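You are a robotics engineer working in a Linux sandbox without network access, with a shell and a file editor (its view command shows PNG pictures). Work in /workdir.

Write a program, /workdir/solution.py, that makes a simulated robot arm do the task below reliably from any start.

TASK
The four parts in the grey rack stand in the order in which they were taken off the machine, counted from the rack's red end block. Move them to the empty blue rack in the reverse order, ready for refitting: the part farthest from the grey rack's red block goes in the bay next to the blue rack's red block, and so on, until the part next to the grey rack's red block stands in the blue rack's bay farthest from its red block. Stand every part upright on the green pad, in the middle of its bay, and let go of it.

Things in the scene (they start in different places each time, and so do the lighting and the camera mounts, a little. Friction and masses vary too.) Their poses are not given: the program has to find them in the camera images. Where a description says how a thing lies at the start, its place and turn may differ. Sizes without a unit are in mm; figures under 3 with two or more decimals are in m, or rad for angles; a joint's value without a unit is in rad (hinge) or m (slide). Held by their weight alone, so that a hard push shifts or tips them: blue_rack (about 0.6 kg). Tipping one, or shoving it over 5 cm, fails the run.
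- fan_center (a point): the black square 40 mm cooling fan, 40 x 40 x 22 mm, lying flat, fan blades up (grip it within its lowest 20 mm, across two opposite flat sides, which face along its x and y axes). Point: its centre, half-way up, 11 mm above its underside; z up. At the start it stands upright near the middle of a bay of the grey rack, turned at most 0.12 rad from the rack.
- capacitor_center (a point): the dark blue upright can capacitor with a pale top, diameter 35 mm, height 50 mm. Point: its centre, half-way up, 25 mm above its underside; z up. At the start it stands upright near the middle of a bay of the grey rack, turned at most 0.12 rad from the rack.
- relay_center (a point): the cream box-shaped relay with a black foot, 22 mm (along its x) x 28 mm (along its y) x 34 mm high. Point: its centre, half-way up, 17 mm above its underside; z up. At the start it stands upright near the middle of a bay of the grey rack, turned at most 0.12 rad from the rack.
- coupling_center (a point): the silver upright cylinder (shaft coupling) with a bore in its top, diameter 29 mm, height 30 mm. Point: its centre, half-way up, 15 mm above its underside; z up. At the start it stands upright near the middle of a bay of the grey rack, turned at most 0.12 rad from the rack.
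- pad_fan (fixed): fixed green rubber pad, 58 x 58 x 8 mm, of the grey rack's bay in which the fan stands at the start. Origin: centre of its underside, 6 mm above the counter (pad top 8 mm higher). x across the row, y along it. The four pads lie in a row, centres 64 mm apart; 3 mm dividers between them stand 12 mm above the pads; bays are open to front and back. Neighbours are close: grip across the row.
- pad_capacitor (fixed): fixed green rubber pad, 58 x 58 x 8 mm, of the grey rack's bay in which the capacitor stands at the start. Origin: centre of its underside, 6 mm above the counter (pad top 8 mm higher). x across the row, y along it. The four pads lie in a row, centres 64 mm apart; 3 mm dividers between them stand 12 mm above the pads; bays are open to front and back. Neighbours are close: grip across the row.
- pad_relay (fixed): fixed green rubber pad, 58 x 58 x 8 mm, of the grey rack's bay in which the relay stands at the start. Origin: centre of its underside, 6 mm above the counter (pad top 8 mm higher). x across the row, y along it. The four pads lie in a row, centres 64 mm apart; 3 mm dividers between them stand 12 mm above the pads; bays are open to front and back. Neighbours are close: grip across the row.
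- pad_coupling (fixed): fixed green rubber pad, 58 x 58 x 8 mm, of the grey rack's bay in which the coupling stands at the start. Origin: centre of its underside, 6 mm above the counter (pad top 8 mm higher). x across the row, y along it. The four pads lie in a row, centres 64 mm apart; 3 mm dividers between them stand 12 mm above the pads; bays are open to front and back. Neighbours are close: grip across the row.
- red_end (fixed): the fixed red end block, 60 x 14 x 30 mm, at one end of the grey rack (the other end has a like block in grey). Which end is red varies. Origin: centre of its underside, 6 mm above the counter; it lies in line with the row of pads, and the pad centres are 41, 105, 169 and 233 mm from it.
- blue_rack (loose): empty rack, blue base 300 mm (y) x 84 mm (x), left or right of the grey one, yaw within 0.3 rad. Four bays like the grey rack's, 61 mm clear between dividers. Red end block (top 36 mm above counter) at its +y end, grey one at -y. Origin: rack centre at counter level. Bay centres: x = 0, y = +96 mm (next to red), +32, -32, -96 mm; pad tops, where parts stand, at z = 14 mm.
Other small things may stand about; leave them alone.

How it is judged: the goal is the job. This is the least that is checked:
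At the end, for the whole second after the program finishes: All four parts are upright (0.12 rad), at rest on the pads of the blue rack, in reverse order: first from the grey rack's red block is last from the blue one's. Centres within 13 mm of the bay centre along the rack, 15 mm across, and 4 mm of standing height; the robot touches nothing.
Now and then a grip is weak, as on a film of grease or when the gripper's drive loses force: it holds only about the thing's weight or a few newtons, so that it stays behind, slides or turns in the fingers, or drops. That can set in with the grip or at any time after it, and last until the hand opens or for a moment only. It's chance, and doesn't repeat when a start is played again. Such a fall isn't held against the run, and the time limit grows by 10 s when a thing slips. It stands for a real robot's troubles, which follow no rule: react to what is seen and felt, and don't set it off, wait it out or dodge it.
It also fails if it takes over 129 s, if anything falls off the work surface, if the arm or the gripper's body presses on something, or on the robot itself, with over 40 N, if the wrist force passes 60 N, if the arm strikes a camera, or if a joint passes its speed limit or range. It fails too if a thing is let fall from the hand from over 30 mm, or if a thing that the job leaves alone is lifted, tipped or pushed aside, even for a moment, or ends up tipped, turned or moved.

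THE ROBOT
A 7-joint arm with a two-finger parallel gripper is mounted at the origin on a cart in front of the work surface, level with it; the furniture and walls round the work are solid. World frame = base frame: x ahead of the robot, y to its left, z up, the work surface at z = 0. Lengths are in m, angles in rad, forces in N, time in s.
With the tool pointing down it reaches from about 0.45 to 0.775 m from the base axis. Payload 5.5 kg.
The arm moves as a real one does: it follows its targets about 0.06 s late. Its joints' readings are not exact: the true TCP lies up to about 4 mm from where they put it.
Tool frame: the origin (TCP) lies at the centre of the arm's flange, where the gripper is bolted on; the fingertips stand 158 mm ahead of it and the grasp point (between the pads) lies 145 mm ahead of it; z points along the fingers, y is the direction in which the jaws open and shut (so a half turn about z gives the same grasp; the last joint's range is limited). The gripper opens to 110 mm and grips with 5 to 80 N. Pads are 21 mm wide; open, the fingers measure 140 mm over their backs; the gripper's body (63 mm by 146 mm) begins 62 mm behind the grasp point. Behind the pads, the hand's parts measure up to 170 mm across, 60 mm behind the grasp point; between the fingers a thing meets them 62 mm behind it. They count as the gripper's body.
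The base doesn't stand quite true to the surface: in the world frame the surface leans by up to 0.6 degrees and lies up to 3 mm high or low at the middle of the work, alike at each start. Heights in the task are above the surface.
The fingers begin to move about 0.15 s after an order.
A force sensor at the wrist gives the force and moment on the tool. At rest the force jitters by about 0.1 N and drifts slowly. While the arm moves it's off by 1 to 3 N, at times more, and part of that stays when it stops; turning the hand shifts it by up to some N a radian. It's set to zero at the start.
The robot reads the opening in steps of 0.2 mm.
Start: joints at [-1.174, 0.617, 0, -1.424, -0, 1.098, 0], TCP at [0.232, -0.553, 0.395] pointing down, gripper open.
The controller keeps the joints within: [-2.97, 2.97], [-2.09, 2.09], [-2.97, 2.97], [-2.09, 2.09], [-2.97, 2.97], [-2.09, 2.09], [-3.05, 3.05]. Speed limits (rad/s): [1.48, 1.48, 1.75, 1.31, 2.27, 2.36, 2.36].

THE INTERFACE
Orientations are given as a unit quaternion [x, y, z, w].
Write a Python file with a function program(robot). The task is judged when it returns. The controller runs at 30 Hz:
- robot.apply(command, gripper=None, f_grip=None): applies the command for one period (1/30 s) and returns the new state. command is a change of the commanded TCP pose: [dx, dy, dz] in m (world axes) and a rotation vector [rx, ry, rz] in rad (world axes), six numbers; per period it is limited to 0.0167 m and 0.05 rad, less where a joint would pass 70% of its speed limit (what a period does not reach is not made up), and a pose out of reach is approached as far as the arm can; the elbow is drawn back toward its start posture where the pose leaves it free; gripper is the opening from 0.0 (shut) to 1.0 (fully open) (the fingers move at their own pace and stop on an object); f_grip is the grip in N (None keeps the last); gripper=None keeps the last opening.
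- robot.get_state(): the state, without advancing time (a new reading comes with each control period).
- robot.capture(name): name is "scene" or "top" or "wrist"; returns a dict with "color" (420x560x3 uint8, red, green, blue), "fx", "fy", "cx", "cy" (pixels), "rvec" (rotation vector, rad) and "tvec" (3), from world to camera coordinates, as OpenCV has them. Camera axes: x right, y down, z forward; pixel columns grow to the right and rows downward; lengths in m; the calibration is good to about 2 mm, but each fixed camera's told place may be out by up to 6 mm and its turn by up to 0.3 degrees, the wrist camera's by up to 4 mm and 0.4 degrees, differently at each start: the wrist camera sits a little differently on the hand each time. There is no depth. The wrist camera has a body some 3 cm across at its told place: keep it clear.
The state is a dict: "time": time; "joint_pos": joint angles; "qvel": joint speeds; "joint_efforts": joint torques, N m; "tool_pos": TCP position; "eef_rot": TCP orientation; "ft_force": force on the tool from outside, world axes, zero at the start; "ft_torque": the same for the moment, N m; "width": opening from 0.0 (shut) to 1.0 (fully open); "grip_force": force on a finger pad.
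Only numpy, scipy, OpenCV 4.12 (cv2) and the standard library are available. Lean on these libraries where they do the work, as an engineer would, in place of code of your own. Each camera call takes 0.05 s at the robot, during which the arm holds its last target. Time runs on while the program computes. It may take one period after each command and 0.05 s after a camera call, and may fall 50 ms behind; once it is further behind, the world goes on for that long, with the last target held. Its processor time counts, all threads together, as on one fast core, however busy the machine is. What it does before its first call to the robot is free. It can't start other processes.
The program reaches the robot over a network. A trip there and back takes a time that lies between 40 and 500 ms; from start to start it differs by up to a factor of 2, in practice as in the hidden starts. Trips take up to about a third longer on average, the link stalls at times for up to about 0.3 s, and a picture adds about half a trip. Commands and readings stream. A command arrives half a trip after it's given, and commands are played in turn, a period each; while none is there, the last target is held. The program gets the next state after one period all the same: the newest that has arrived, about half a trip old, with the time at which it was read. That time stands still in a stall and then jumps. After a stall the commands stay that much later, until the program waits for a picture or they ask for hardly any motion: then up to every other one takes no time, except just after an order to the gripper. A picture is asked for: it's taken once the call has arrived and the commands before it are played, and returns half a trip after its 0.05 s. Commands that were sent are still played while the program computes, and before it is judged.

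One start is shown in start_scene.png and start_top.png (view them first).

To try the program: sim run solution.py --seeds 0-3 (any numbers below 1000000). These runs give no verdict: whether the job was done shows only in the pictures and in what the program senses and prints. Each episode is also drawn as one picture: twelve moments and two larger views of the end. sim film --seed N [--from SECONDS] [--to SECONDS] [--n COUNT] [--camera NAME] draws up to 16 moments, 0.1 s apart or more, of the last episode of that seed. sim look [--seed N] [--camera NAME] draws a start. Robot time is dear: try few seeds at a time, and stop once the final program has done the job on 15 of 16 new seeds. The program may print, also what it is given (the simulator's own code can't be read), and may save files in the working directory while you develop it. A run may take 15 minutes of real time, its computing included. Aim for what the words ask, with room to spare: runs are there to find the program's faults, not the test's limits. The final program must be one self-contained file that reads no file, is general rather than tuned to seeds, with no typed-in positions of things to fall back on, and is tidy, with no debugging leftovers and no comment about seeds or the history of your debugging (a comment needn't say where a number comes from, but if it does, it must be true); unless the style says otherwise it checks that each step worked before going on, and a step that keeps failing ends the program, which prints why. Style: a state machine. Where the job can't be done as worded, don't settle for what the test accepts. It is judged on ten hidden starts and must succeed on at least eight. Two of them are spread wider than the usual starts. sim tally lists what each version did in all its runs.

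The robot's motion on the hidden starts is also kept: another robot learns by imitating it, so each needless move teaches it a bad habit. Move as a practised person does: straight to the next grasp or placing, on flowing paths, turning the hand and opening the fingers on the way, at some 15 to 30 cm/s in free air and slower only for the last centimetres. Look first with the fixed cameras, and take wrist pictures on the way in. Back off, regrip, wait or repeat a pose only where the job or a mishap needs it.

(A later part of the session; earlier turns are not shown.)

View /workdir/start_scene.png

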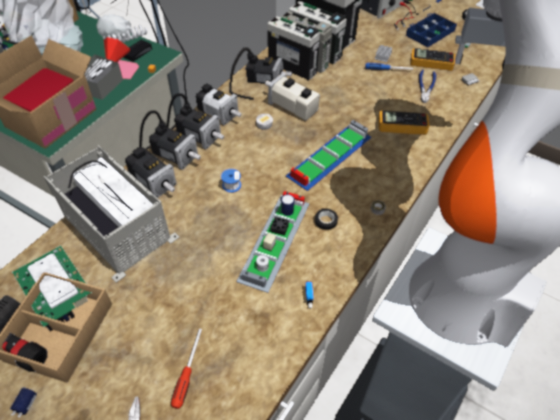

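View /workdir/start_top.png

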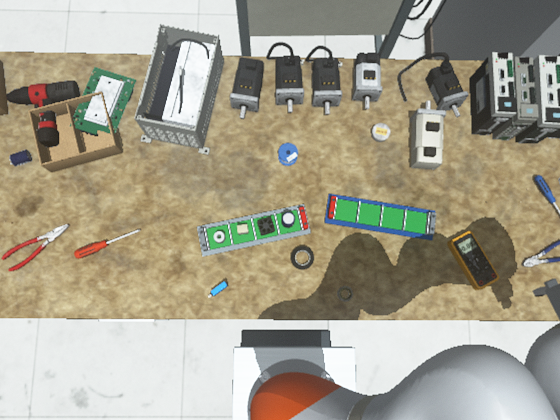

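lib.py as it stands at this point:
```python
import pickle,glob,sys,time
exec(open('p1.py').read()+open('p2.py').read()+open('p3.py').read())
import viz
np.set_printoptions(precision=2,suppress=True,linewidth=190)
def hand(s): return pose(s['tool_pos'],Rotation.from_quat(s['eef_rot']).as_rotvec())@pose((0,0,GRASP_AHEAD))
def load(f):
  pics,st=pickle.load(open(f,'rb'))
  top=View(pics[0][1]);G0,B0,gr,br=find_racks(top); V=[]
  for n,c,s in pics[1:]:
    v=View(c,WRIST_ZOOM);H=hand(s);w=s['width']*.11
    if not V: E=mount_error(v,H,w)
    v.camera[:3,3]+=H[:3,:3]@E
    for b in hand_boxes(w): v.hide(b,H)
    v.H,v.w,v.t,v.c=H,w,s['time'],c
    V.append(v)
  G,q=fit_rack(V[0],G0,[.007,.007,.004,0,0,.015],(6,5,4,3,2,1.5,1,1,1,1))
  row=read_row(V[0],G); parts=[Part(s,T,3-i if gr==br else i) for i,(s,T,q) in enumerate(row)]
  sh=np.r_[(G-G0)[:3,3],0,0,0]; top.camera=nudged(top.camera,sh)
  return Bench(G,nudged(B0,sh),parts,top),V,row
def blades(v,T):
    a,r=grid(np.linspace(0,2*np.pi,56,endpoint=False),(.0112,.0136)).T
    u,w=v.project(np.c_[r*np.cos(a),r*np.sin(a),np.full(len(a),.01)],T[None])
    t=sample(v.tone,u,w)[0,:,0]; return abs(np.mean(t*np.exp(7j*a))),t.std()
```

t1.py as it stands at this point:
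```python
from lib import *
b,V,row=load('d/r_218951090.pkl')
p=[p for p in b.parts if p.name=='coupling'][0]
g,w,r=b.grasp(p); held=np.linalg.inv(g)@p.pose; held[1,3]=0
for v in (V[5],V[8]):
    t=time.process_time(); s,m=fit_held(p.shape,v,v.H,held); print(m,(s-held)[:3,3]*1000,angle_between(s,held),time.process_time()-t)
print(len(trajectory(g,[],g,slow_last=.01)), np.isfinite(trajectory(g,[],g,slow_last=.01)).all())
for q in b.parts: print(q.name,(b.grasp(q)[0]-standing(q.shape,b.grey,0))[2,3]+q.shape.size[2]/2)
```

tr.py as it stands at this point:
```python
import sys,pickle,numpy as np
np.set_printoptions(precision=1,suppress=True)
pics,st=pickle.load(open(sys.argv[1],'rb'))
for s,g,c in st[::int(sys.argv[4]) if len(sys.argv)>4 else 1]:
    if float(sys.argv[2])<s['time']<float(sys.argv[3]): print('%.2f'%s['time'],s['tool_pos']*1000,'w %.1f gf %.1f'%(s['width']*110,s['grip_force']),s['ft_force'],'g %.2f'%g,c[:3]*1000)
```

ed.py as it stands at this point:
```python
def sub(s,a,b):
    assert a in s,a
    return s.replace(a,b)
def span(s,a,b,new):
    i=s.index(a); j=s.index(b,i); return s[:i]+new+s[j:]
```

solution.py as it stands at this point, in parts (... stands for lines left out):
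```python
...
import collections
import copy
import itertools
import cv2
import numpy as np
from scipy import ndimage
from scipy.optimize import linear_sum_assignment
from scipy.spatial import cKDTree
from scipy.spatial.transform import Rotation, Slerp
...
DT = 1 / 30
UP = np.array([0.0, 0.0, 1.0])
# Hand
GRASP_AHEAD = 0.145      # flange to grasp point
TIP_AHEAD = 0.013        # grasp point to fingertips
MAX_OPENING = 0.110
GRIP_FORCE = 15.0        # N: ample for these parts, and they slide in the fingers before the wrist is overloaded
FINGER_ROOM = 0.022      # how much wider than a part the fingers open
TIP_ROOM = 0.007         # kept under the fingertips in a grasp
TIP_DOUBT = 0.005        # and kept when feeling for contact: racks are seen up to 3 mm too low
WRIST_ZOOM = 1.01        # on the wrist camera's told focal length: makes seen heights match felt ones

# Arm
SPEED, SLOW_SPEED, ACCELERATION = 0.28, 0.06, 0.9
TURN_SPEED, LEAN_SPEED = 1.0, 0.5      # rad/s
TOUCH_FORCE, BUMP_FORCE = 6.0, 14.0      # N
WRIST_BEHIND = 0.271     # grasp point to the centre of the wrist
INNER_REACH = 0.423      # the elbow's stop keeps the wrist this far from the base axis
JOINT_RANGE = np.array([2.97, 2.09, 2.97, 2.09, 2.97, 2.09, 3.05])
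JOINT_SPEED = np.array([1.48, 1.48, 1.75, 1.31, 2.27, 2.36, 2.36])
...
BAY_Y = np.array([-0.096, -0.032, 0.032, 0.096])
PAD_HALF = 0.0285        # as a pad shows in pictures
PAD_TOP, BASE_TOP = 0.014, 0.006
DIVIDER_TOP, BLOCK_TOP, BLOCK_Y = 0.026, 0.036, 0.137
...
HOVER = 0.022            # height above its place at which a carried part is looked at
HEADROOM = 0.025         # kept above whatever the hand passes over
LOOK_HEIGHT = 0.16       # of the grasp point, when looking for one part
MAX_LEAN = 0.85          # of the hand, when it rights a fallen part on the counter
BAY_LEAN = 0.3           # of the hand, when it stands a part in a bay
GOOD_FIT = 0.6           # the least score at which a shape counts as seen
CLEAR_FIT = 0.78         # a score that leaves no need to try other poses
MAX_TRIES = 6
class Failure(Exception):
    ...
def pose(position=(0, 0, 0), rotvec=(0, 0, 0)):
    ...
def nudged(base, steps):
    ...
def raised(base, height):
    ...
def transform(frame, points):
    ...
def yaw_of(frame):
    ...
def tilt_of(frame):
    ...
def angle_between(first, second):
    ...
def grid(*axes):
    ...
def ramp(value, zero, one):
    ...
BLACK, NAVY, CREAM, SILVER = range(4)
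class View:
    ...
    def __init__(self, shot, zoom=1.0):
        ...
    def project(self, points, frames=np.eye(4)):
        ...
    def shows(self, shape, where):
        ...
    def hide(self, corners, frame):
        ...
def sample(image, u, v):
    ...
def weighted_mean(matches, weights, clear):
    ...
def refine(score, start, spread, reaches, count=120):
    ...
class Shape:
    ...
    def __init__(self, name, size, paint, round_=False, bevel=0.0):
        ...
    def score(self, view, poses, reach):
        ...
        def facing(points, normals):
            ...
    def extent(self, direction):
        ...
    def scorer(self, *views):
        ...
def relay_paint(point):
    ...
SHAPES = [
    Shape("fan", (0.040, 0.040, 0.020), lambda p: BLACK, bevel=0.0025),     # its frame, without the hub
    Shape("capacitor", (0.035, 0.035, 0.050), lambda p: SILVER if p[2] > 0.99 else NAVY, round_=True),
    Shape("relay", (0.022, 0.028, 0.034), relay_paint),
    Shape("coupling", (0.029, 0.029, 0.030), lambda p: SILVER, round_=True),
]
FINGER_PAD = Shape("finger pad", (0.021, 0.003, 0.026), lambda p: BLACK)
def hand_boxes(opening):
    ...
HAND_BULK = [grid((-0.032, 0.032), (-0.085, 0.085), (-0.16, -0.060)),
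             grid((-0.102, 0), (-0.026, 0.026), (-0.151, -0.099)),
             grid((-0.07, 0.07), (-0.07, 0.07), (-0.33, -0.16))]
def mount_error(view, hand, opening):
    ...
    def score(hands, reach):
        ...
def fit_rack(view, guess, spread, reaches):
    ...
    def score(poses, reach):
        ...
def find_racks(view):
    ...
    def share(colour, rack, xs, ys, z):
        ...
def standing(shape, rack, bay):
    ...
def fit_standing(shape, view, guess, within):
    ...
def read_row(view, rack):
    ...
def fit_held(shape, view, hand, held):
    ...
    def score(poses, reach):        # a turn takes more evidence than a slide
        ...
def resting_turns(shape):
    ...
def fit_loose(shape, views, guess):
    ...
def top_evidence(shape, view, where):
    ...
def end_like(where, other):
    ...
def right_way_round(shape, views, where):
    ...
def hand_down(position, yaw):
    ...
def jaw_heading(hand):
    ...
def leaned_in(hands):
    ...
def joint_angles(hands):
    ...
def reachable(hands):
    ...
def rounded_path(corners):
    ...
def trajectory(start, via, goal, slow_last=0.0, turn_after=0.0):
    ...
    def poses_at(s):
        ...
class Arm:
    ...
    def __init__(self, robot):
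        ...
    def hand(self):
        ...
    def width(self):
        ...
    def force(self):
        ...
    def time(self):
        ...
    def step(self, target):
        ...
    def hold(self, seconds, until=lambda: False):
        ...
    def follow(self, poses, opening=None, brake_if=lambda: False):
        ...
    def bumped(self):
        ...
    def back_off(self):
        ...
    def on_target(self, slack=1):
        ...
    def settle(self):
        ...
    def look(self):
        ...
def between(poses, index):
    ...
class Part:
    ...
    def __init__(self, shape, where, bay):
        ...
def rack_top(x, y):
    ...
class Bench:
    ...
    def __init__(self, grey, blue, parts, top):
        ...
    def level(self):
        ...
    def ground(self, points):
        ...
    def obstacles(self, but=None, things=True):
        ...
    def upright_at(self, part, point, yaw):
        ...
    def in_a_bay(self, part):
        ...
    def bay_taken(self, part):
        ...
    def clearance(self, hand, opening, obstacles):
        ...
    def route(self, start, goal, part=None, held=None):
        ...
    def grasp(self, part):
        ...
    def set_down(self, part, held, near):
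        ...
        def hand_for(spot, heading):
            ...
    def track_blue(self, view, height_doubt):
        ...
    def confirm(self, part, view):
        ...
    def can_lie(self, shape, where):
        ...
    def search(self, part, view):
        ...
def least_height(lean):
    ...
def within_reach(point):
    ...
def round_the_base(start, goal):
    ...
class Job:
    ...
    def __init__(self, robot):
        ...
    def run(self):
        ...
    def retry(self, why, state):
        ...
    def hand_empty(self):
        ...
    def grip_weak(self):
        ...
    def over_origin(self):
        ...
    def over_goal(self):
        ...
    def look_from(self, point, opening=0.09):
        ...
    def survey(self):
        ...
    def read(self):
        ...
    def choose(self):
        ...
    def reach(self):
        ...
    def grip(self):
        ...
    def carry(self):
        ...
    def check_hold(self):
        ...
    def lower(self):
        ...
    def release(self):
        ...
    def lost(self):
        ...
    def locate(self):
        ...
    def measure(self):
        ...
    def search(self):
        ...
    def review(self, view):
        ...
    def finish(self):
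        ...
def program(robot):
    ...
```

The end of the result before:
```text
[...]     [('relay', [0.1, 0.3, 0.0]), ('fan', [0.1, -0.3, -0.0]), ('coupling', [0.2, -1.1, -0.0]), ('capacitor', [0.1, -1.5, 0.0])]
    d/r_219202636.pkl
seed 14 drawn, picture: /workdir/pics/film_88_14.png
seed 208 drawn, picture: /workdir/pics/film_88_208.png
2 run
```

```bash
cd /workdir && cat > t1.py <<'E'
from lib import *
for f in ('d/r_219200361.pkl','d/r_219202636.pkl'):
  b,V,row=load(f)
  for v in V:
    for p in b.parts:
      g,w,r=b.grasp(p)
      if abs(v.w-w)<.0015:
        held=np.linalg.inv(g)@p.pose; held[1,3]=0
        vv=copy.copy(v); vv.clear=np.ones_like(v.clear); vv.hide(hand_boxes(0)[2],v.H)
        a,q=refine(lambda P,r:p.shape.score(vv,v.H@P,r),held,[0.002,0,0.003,0,0.05,0],(4,3,2,1.5,1,1))
        s,m=fit_held(p.shape,v,v.H,held)
        print('%.1f'%v.t,p.name,m,(s-held)[:3,3]*1000,'%.2f'%angle_between(s,held),'near %.2f'%q,(a-held)[:3,3]*1000,'%.2f'%angle_between(a,held))
E
python t1.py; python tr.py d/r_219200361.pkl 24.3 29 4
```

```text
4.7 relay False [-0.27  0.    0.  ] 0.00 near 0.88 [0.95 0.   1.94] 0.01
8.5 relay False [-0.02  0.    0.  ] 0.00 near 0.86 [0.76 0.   1.26] 0.01
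12.6 capacitor False [0.14 0.   0.  ] 0.00 near 0.77 [0.44 0.   0.52] 0.02
16.9 capacitor False [-0.19  0.    0.  ] 0.00 near 0.76 [-0.37  0.   -0.3 ] 0.02
22.1 fan False [-1.63  0.    0.  ] 0.00 near 0.78 [-0.16  0.    2.58] 0.03
27.3 fan True [0.56 0.   4.61] 0.03 near 0.83 [0.61 0.   4.67] 0.04
33.3 coupling False [-0.94  0.    0.  ] 0.00 near 0.84 [-0.94  0.    0.25] 0.05
38.6 coupling False [-0.44  0.    0.  ] 0.00 near 0.87 [-0.67  0.   -0.42] 0.03
6.0 relay False [-0.55  0.    0.  ] 0.00 near 0.89 [1.2  0.   2.94] 0.00
10.5 relay False [-0.63  0.    0.  ] 0.00 near 0.90 [0.91 0.   2.56] 0.01
15.8 fan False [-1.09  0.    0.  ] 0.00 near 0.82 [-0.13  0.    1.75] 0.01
20.6 fan False [0.16 0.   0.  ] 0.00 near 0.83 [0.55 0.   0.69] 0.01
25.7 coupling False [-1.27  0.    0.  ] 0.00 near 0.88 [-1.69  0.   -0.74] 0.02
30.5 coupling False [0.1 0.  0. ] 0.00 near 0.88 [-0.79  0.   -1.49] 0.03
35.7 capacitor False [-1.01  0.    0.  ] 0.00 near 0.80 [-0.91  0.    0.17] 0.02
40.5 capacitor False [0.41 0.   0.  ] 0.00 near 0.79 [-0.73  0.   -2.06] 0.02
24.33 [ 476.1 -249.5  173.3] w 62.0 gf 0.0 [-0.3 -0.1 -0.1] g 0.00 [0. 0. 0.]
24.47 [ 476.1 -249.7  173.3] w 62.0 gf 0.0 [-0.1 -0.1  0.2] g 0.00 [0. 0. 0.]
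24.60 [ 476.1 -249.7  173.3] w 39.8 gf 15.0 [-0.3  0.  -0.2] g 0.00 [0. 0. 0.]
24.73 [ 476.1 -249.7  173.4] w 39.8 gf 15.0 [-0.5  0.  -1.6] g 0.00 [0.  0.  1.6]
24.86 [ 476.  -249.6  177. ] w 39.8 gf 15.0 [ 0.6 -0.6 -2.9] g 0.00 [0.  0.  5.5]
25.00 [ 476.  -249.6  194.7] w 39.8 gf 15.0 [ 1.6  1.4 -0.6] g 0.00 [0.  1.9 6.4]
25.13 [ 476.1 -245.6  220.4] w 39.8 gf 15.0 [ 0.3 -3.4 -0.6] g 0.00 [0.1 5.7 4.2]
25.27 [ 476.5 -227.3  239.7] w 39.8 gf 15.0 [ 1.6 -1.3 -0.9] g 0.00 [0.2 8.9 1.7]
25.38 [ 477.1 -199.2  248.7] w 39.8 gf 15.0 [-0.6 -2.7 -2.2] g 0.00 [0.2 9.3 0. ]
25.53 [ 477.7 -170.   251. ] w 39.8 gf 15.0 [ 0.2  3.2 -1.4] g 0.00 [0.2 9.3 0. ]
25.67 [ 477.9 -148.3  251. ] w 39.8 gf 15.0 [-0.9  0.3 -0.3] g 0.00 [0.2 9.3 0. ]
25.80 [ 478.6 -110.6  251. ] w 39.8 gf 9.1 [-0.2  0.6 -0.3] g 0.00 [0.2 9.3 0. ]
25.93 [479.2 -73.2 251. ] w 39.8 gf 15.0 [-0.2  0.6 -1.6] g 0.00 [0.2 9.3 0. ]
26.07 [479.9 -35.9 251. ] w 39.8 gf 15.0 [-0.8 -0.2 -0.7] g 0.00 [0.2 9.3 0. ]
26.20 [480.5   1.4 251. ] w 39.8 gf 15.0 [ 0.3  0.9 -1.3] g 0.00 [0.2 9.3 0. ]
26.33 [481.2  38.7 251. ] w 39.8 gf 15.0 [ 0.8 -0.1 -0.5] g 0.00 [ 0.2  9.3 -0.3]
26.47 [481.8  76.  251. ] w 39.8 gf 15.0 [-0.4  0.7 -0.7] g 0.00 [ 0.1  8.2 -1.7]
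26.59 [482.5 110.9 249.8] w 39.8 gf 15.0 [1.1 2.4 1.2] g 0.00 [ 0.1  3.9 -3.4]
26.72 [483.  142.2 244.1] w 39.8 gf 15.0 [-0.2  2.3 -0.3] g 0.00 [ 0.   0.  -4.9]
26.86 [483.2 161.4 230.5] w 39.8 gf 15.0 [-0.7  1.7 -0.3] g 0.00 [ 0.   0.  -2.7]
26.99 [483.3 163.4 211.8] w 39.8 gf 15.0 [-0.3 -0.1 -2.4] g 0.00 [ 0.   0.  -0.2]
27.38 [483.3 163.3 197.9] w 39.8 gf 15.0 [ 0.5  0.2 -1. ] g 0.00 [-0.   0.  -0.4]
27.51 [483.3 163.4 197. ] w 39.8 gf 15.0 [ 0.4 -0.1  0. ] g 0.00 [-0.2  1.1 -1.9]
27.64 [482.9 166.  191.2] w 39.8 gf 15.0 [ 0.7  0.3 -0.6] g 0.00 [-0.   0.1 -0.8]
27.77 [482.4 168.2 186.2] w 39.8 gf 15.0 [-0.7  0.4 -1.7] g 0.00 [ 0.   0.  -0.2]
27.89 [482.4 168.1 185.4] w 39.8 gf 15.0 [-0.3  0.3 -0.9] g 0.00 [ 0.   0.  -0.2]
28.04 [482.5 168.1 184.5] w 39.8 gf 15.0 [ 0.1 -0.2 -1.1] g 0.00 [ 0.   0.  -0.2]
28.18 [482.5 168.1 183.7] w 39.8 gf 15.0 [-0.2  0.3 -1.2] g 0.00 [ 0.   0.  -0.2]
28.31 [482.5 168.1 182.9] w 39.8 gf 15.0 [-0.1  0.4 -1. ] g 0.00 [ 0.   0.  -0.2]
28.44 [482.5 168.1 182.1] w 39.8 gf 15.0 [-0.2  0.  -1.1] g 0.00 [ 0.   0.  -0.2]
28.57 [482.5 168.1 181.3] w 39.8 gf 15.0 [ 0.1 -0.2 -1.2] g 0.00 [ 0.   0.  -0.2]
28.71 [482.5 168.1 180.5] w 39.8 gf 15.0 [ 0.2  0.1 -1. ] g 0.00 [ 0.   0.  -0.2]
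28.83 [482.5 168.  179.9] w 39.8 gf 15.0 [-2.1 -3.  12.9] g 0.56 [0. 0. 0.]
28.83 [482.5 168.  179.9] w 39.8 gf 15.0 [-2.1 -3.  12.9] g 0.56 [0. 0. 0.]
```

```bash
cd /workdir && cat p1.py p2.py p3.py > solution.py && awk 'length>120' solution.py; python -m pyflakes solution.py 2>/dev/null; sim run solution.py --seeds 216-223 | cut -c1-220
```

```text
seed 216: ran (32.03 s, 1.44 s of it while the program computed)
  peaks (forces smoothed over 0.04 s; joint_speed as a share of its limit): {'wrist_N': 23.15, 'joint_speed': 0.43}
  printed:
    from the grey rack's red block: capacitor, coupling, fan, relay
    9.5 s: the relay stands in its bay
    15.1 s: the fan stands in its bay
    21.7 s: the coupling stands in its bay
    29.6 s: the capacitor stands in its bay
    30.7 s: done
seed 217: ran (32.36 s, 1.56 s of it while the program computed)
  peaks (forces smoothed over 0.04 s; joint_speed as a share of its limit): {'wrist_N': 25.02, 'joint_speed': 0.43}
  printed:
    from the grey rack's red block: relay, capacitor, coupling, fan
    9.0 s: the fan stands in its bay
    14.6 s: the coupling stands in its bay
    21.7 s: the capacitor stands in its bay
    29.8 s: the relay stands in its bay
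    31.0 s: done
seed 218: ran (34.07 s, 1.02 s of it while the program computed)
  peaks (forces smoothed over 0.04 s; joint_speed as a share of its limit): {'wrist_N': 30.51, 'joint_speed': 0.39}
  printed:
    from the grey rack's red block: relay, capacitor, coupling, fan
    10.6 s: the relay stands in its bay
    17.8 s: the capacitor stands in its bay
    24.9 s: the coupling stands in its bay
    31.6 s: the fan stands in its bay
    32.8 s: done
seed 219: ran (30.36 s, 0.97 s of it while the program computed)
  peaks (forces smoothed over 0.04 s; joint_speed as a share of its limit): {'wrist_N': 24.06, 'joint_speed': 0.46}
  printed:
    from the grey rack's red block: relay, fan, coupling, capacitor
    9.0 s: the capacitor stands in its bay
    15.2 s: the coupling stands in its bay
    21.5 s: the fan stands in its bay
    27.9 s: the relay stands in its bay
    29.0 s: done
seed 220: ran (30.76 s, 0.09 s of it while the program computed)
  peaks (forces smoothed over 0.04 s; joint_speed as a share of its limit): {'wrist_N': 33.31, 'joint_speed': 0.44}
  printed:
    from the grey rack's red block: capacitor, relay, coupling, fan
    7.9 s: the fan stands in its bay
    14.5 s: the coupling stands in its bay
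    21.6 s: the relay stands in its bay
    28.3 s: the capacitor stands in its bay
    29.4 s: done
seed 221: ran (31.74 s, 0.34 s of it while the program computed)
  peaks (forces smoothed over 0.04 s; joint_speed as a share of its limit): {'wrist_N': 31.08, 'joint_speed': 0.4}
  printed:
    from the grey rack's red block: relay, coupling, capacitor, fan
    8.4 s: the fan stands in its bay
    12.7 s: the capacitor has moved in the fingers
    14.7 s: the capacitor stands in its bay
    21.3 s: the coupling stands in its bay
    29.1 s: the relay stands in its bay
    30.4 s: done
seed 222: ran (32.02 s, 0.56 s of it while the program computed)
  peaks (forces smoothed over 0.04 s; joint_speed as a share of its limit): {'wrist_N': 22.85, 'joint_speed': 0.4}
  printed:
    from the grey rack's red block: capacitor, fan, relay, coupling
    8.8 s: the coupling stands in its bay
    15.8 s: the relay stands in its bay
    22.8 s: the fan stands in its bay
    29.6 s: the capacitor stands in its bay
    30.7 s: done
seed 223: ran (32.13 s, 0.3 s of it while the program computed)
  peaks (forces smoothed over 0.04 s; joint_speed as a share of its limit): {'wrist_N': 29.8, 'joint_speed': 0.39}
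  printed:
    from the grey rack's red block: fan, coupling, capacitor, relay
    9.1 s: the relay stands in its bay
    16.3 s: the capacitor stands in its bay
    22.9 s: the coupling stands in its bay
    29.6 s: the fan stands in its bay
    30.8 s: done
seed 216 drawn, picture: /workdir/pics/film_96_216.png
seed 217 drawn, picture: /workdir/pics/film_96_217.png
seed 218 drawn, picture: /workdir/pics/film_96_218.png
seed 219 drawn, picture: /workdir/pics/film_96_219.png
seed 220 drawn, picture: /workdir/pics/film_96_220.png
seed 221 drawn, picture: /workdir/pics/film_96_221.png
seed 222 drawn, picture: /workdir/pics/film_96_222.png
seed 223 drawn, picture: /workdir/pics/film_96_223.png
8 run
```

```bash
cd /workdir && sim run solution.py --seeds 224-231 | cut -c1-220
```

View /workdir/pics/film_96_221.png

```text
seed 224: ran (32.38 s, 0.43 s of it while the program computed)
  peaks (forces smoothed over 0.04 s; joint_speed as a share of its limit): {'wrist_N': 29.16, 'joint_speed': 0.44}
  printed:
    from the grey rack's red block: capacitor, coupling, relay, fan
    8.0 s: the capacitor stands in its bay
    10.8 s: the coupling has moved in the fingers
    10.8 s: the grip on the coupling went weak
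    15.7 s: the coupling stands in its bay
    22.4 s: the relay stands in its bay
    29.9 s: the fan stands in its bay
    31.0 s: done
seed 225: ran (31.43 s, 0.57 s of it while the program computed)
  peaks (forces smoothed over 0.04 s; joint_speed as a share of its limit): {'wrist_N': 22.53, 'joint_speed': 0.46}
  printed:
    from the grey rack's red block: fan, capacitor, relay, coupling
    9.3 s: the coupling stands in its bay
    14.7 s: the relay stands in its bay
    21.3 s: the capacitor stands in its bay
    28.9 s: the fan stands in its bay
    30.1 s: done
seed 226: ran (32.09 s, 0.46 s of it while the program computed)
  peaks (forces smoothed over 0.04 s; joint_speed as a share of its limit): {'wrist_N': 27.39, 'joint_speed': 0.44}
  printed:
    from the grey rack's red block: fan, capacitor, coupling, relay
    8.8 s: the relay stands in its bay
    14.6 s: the coupling stands in its bay
    21.4 s: the capacitor stands in its bay
    29.6 s: the fan stands in its bay
    30.8 s: done
seed 227: ran (31.17 s, 0.3 s of it while the program computed)
  peaks (forces smoothed over 0.04 s; joint_speed as a share of its limit): {'wrist_N': 24.26, 'joint_speed': 0.47}
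  printed:
    from the grey rack's red block: relay, coupling, capacitor, fan
    8.3 s: the fan stands in its bay
    15.1 s: the capacitor stands in its bay
    22.1 s: the coupling stands in its bay
    28.7 s: the relay stands in its bay
    29.8 s: done
seed 228: ran (32.58 s, 0.15 s of it while the program computed)
  peaks (forces smoothed over 0.04 s; joint_speed as a share of its limit): {'wrist_N': 24.96, 'joint_speed': 0.46}
  printed:
    from the grey rack's red block: coupling, relay, capacitor, fan
    9.0 s: the fan stands in its bay
    14.9 s: the capacitor stands in its bay
    21.8 s: the relay stands in its bay
    30.1 s: the coupling stands in its bay
    31.2 s: done
seed 229: ran (33.9 s, 0.34 s of it while the program computed)
  peaks (forces smoothed over 0.04 s; joint_speed as a share of its limit): {'wrist_N': 27.94, 'joint_speed': 0.47}
  printed:
    from the grey rack's red block: capacitor, relay, coupling, fan
    10.2 s: the capacitor stands in its bay
    17.4 s: the relay stands in its bay
    24.5 s: the coupling stands in its bay
    31.4 s: the fan stands in its bay
    32.6 s: done
seed 230: ran (30.71 s, 0.25 s of it while the program computed)
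  peaks (forces smoothed over 0.04 s; joint_speed as a share of its limit): {'wrist_N': 32.88, 'joint_speed': 0.35}
  printed:
    from the grey rack's red block: capacitor, fan, relay, coupling
    8.1 s: the capacitor stands in its bay
    13.9 s: the fan stands in its bay
    20.6 s: the relay stands in its bay
    28.3 s: the coupling stands in its bay
    29.4 s: done
seed 231: ran (30.62 s, 0.51 s of it while the program computed)
  peaks (forces smoothed over 0.04 s; joint_speed as a share of its limit): {'wrist_N': 29.02, 'joint_speed': 0.42}
  printed:
    from the grey rack's red block: coupling, relay, capacitor, fan
    7.5 s: the coupling stands in its bay
    13.4 s: the relay stands in its bay
    20.3 s: the capacitor stands in its bay
    28.1 s: the fan stands in its bay
    29.3 s: done
seed 224 drawn, picture: /workdir/pics/film_104_224.png
seed 225 drawn, picture: /workdir/pics/film_104_225.png
seed 226 drawn, picture: /workdir/pics/film_104_226.png
seed 227 drawn, picture: /workdir/pics/film_104_227.png
seed 228 drawn, picture: /workdir/pics/film_104_228.png
seed 229 drawn, picture: /workdir/pics/film_104_229.png
seed 230 drawn, picture: /workdir/pics/film_104_230.png
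seed 231 drawn, picture: /workdir/pics/film_104_231.png
8 run
```

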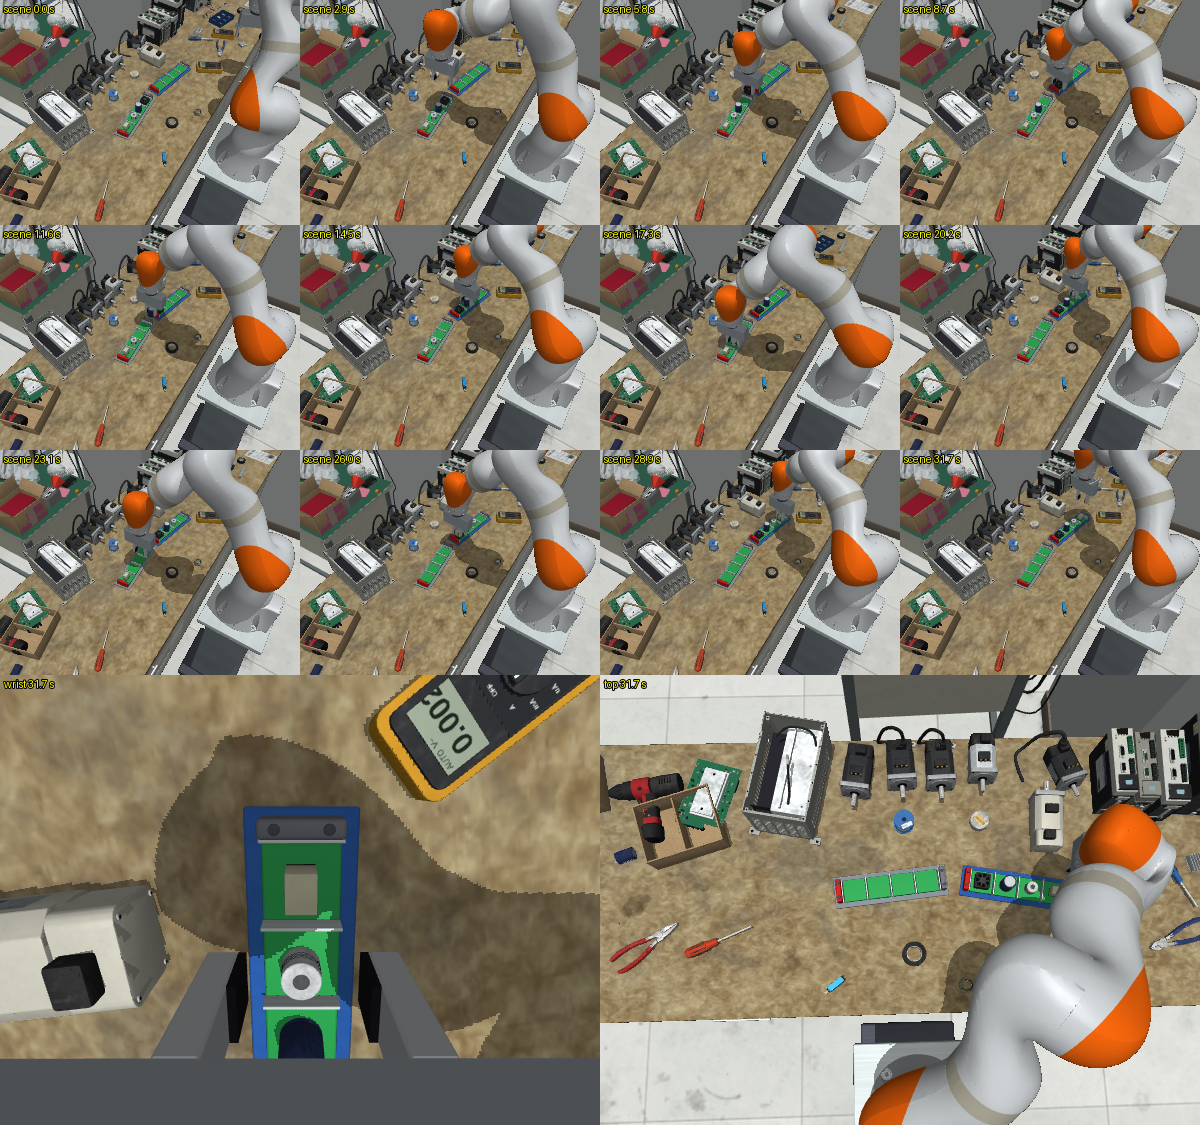

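```bash
cd /workdir && python - <<'E'
import cv2,numpy as np,glob
for k,rng in enumerate((range(216,224),range(224,232))):
    rows=[]
    for s in rng:
        im=cv2.imread(glob.glob(f'pics/film_*_{s}.png')[0])
        a=cv2.resize(im[60:170,90:220],(354,300),interpolation=cv2.INTER_CUBIC)
        w=cv2.resize(im[675:1065,200:400],(154,300))
        t=cv2.resize(im[810:970,720:1120],(500,200),interpolation=cv2.INTER_CUBIC); t=np.vstack([t,np.zeros((100,500,3),np.uint8)])
        r=np.hstack([a,w,t]); cv2.putText(r,str(s),(520,260),0,1,(255,255,255),2); rows.append(r)
    cv2.imwrite(f'ends{k}.png',np.vstack([np.hstack(rows[i:i+2]) for i in range(0,8,2)]))
E
sim film --seed 224 --from 9.8 --to 15.7 --n 12 --camera wrist; sim tally | tail -4; grep -n -i "seed\|debug\|open(\|pickle" solution.py; wc -l solution.py
```

View /workdir/ends0.png

View /workdir/ends1.png

```text
picture: /workdir/pics/part_7_224.png
version 12, solution.py: 16 runs, on seeds 200-215; peak wrist force 56 N, highest fall 0 mm, largest shift of a thing to be left alone 0 mm
version 13, devtip.py: 3 runs, on seeds 13,203,208; peak wrist force 29 N, highest fall 0 mm, largest shift of a thing to be left alone 0 mm
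version 14, devweak.py: 2 runs, on seeds 14,208; peak wrist force 31 N, highest fall 0 mm, largest shift of a thing to be left alone 0 mm
version 15, solution.py as it stands: 16 runs, on seeds 216-231; peak wrist force 33 N, highest fall 0 mm, largest shift of a thing to be left alone 0 mm
1235 solution.py
```

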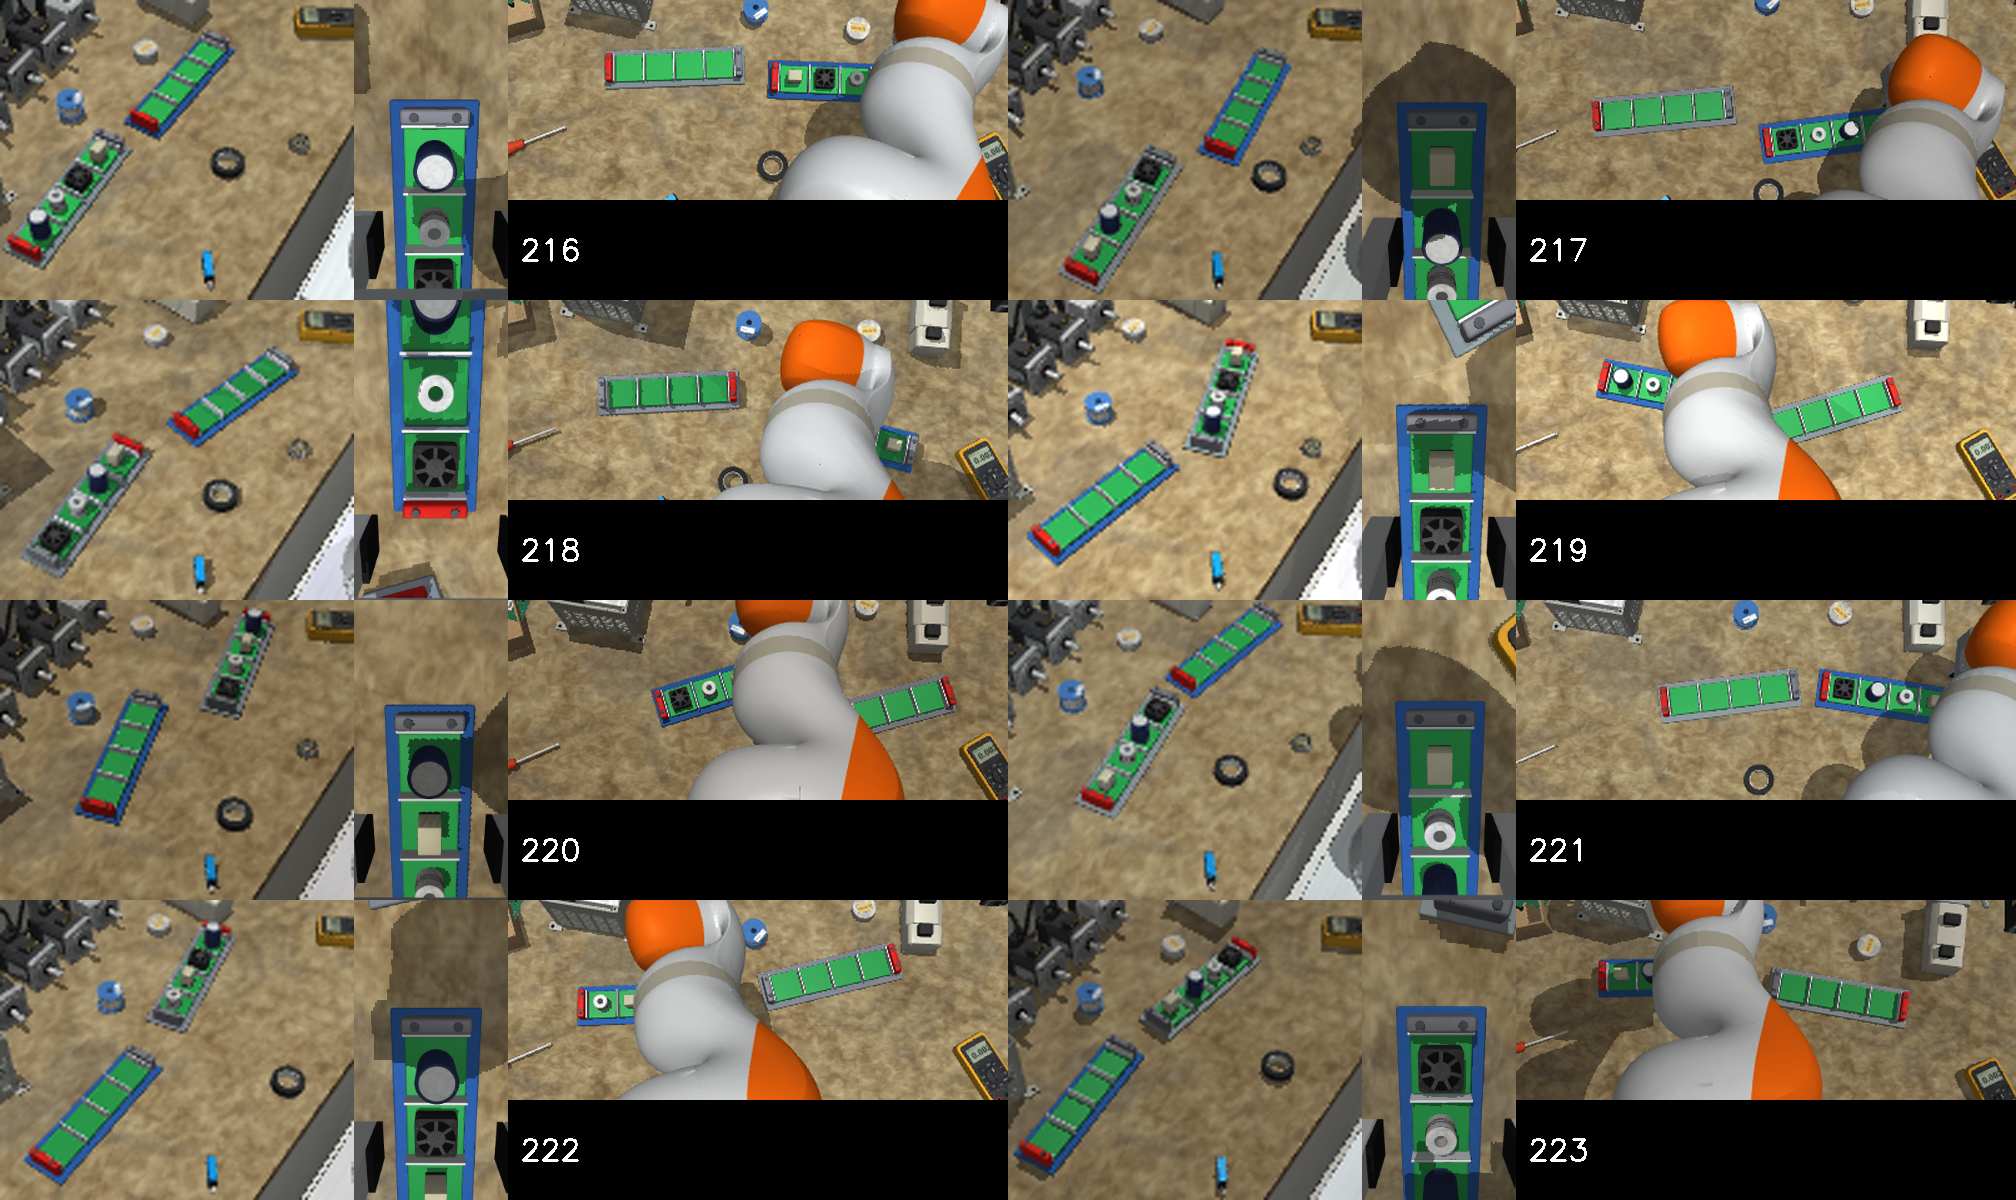

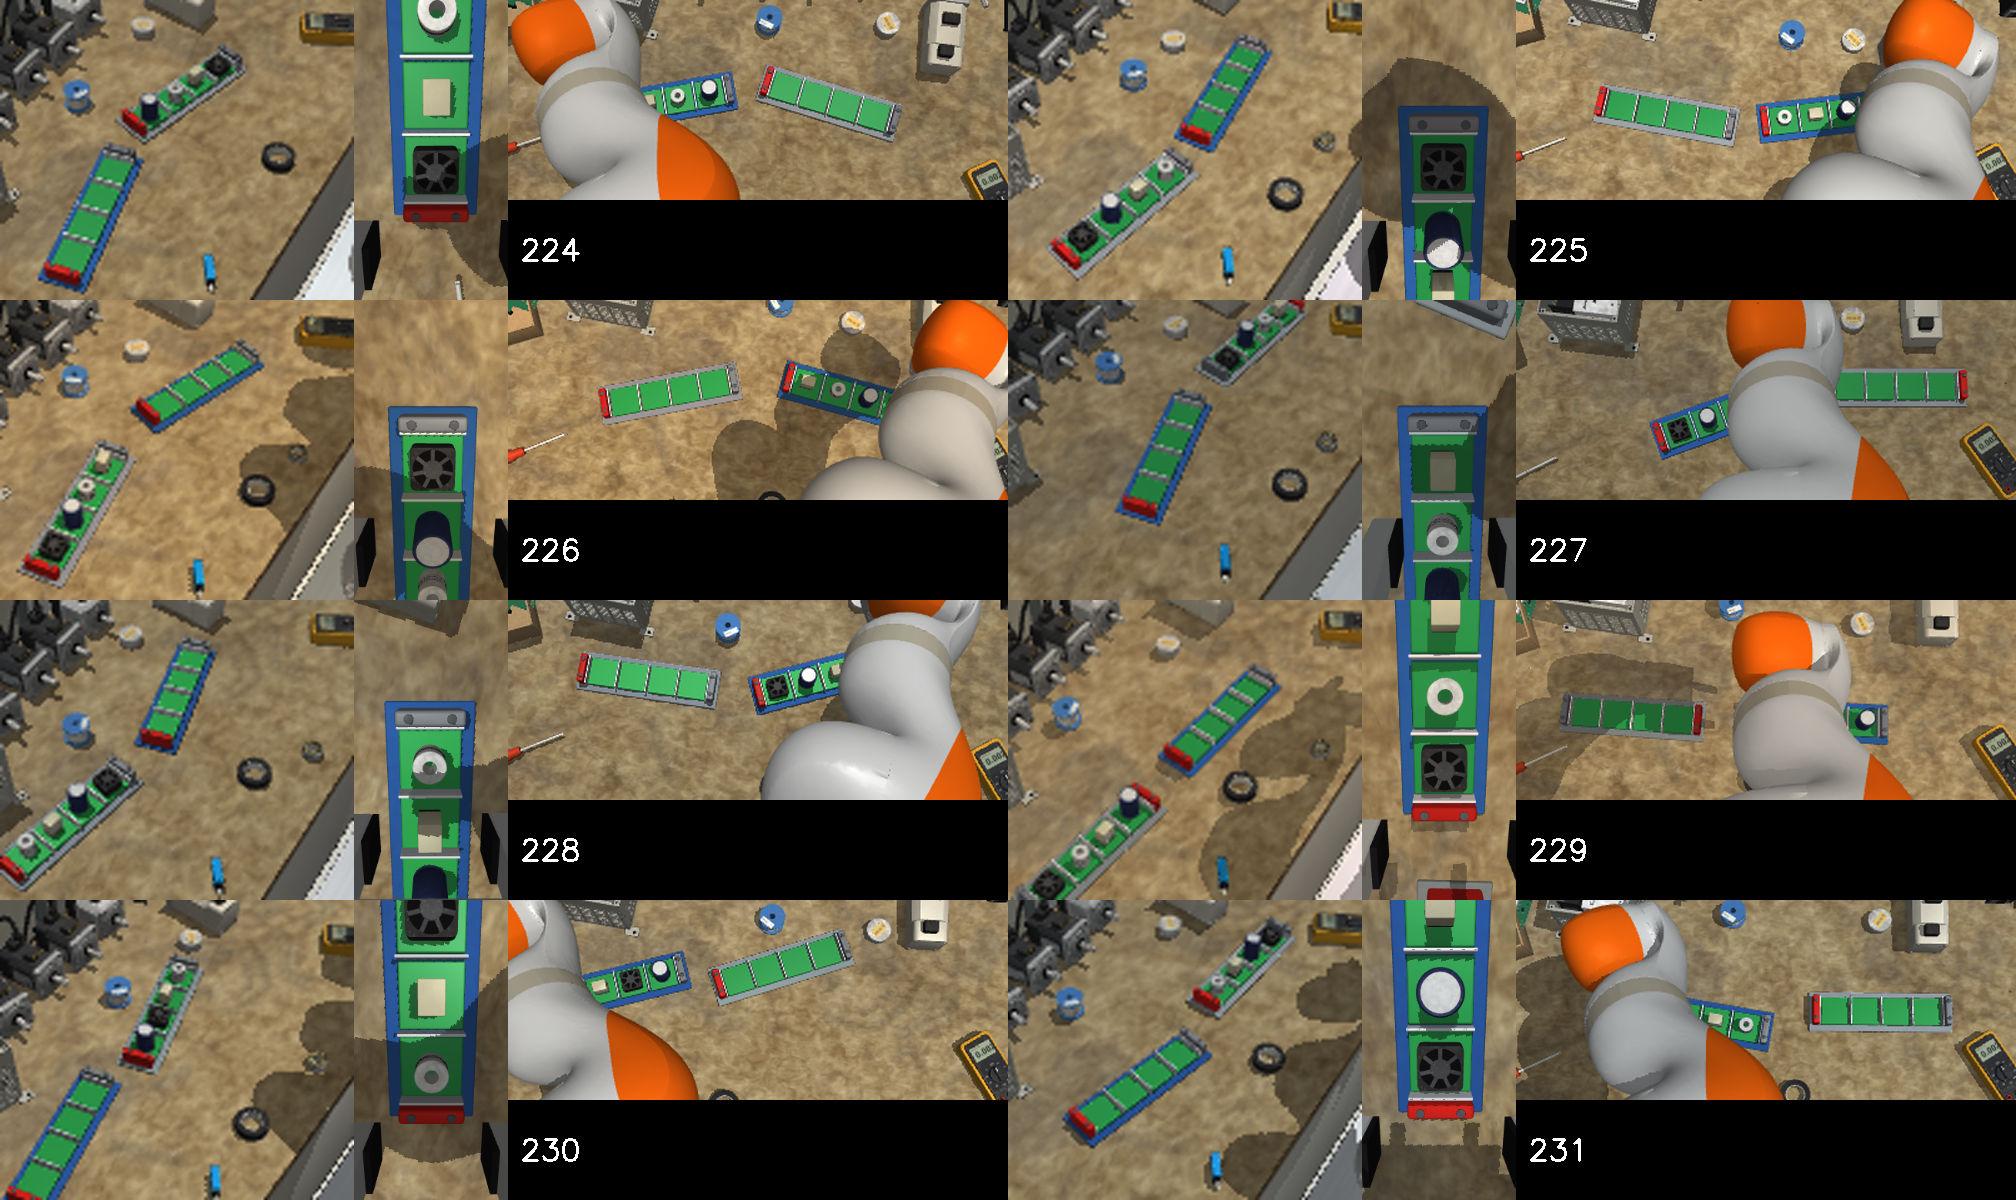

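```bash
cd /workdir && cp solution.py tested.py && python - <<'E'
from ed import *
s=open('p1.py').read()
s=sub(s,"makes seen heights match felt ones","makes heights seen from near and far agree")
s=sub(s,"racks are seen up to 3 mm too low","a rack may be seen some 3 mm too low")
open('p1.py','w').write(s)
E
cat p1.py p2.py p3.py > solution.py; awk 'length>120' solution.py
python -c "
import ast;print(ast.dump(ast.parse(open('solution.py').read()))==ast.dump(ast.parse(open('tested.py').read())))"; sim run solution.py --seeds 232 | cut -c1-200
```

View /workdir/pics/part_7_224.png

```text
True
seed 232: ran (31.42 s, 0.1 s of it while the program computed)
  peaks (forces smoothed over 0.04 s; joint_speed as a share of its limit): {'wrist_N': 24.4, 'joint_speed': 0.43}
  printed:
    from the grey rack's red block: relay, capacitor, coupling, fan
    8.0 s: the relay stands in its bay
    13.8 s: the capacitor stands in its bay
    21.1 s: the coupling stands in its bay
    28.9 s: the fan stands in its bay
    30.1 s: done
seed 232 drawn, picture: /workdir/pics/film_105_232.png
1 run
```

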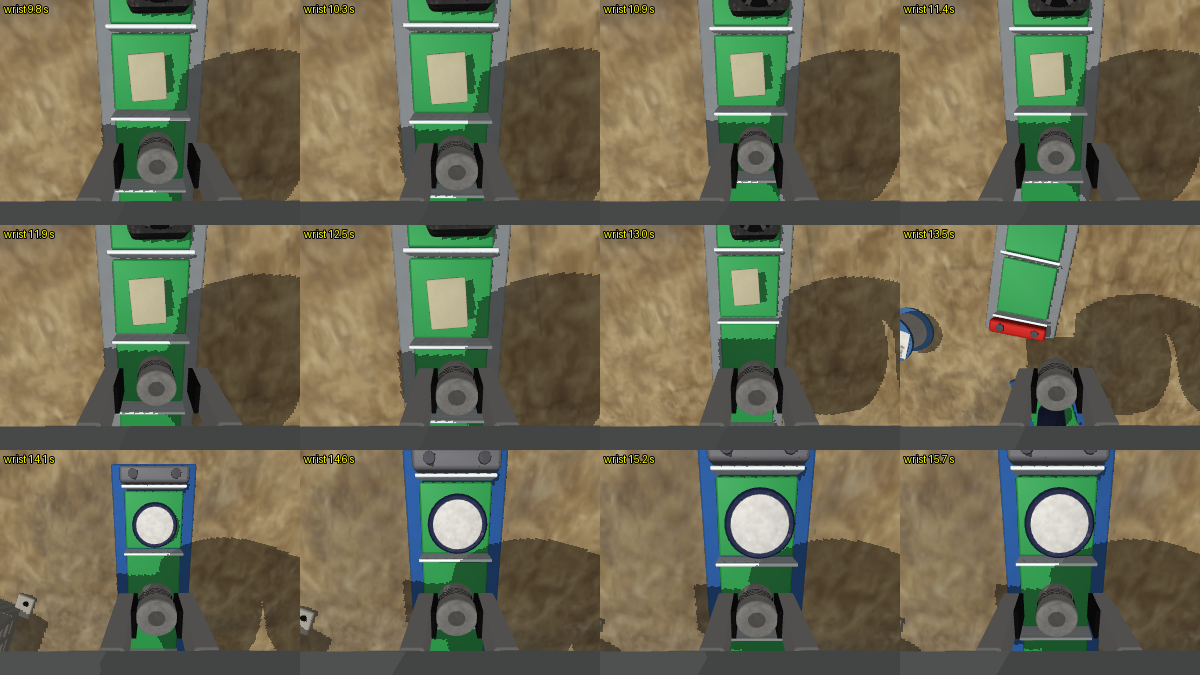

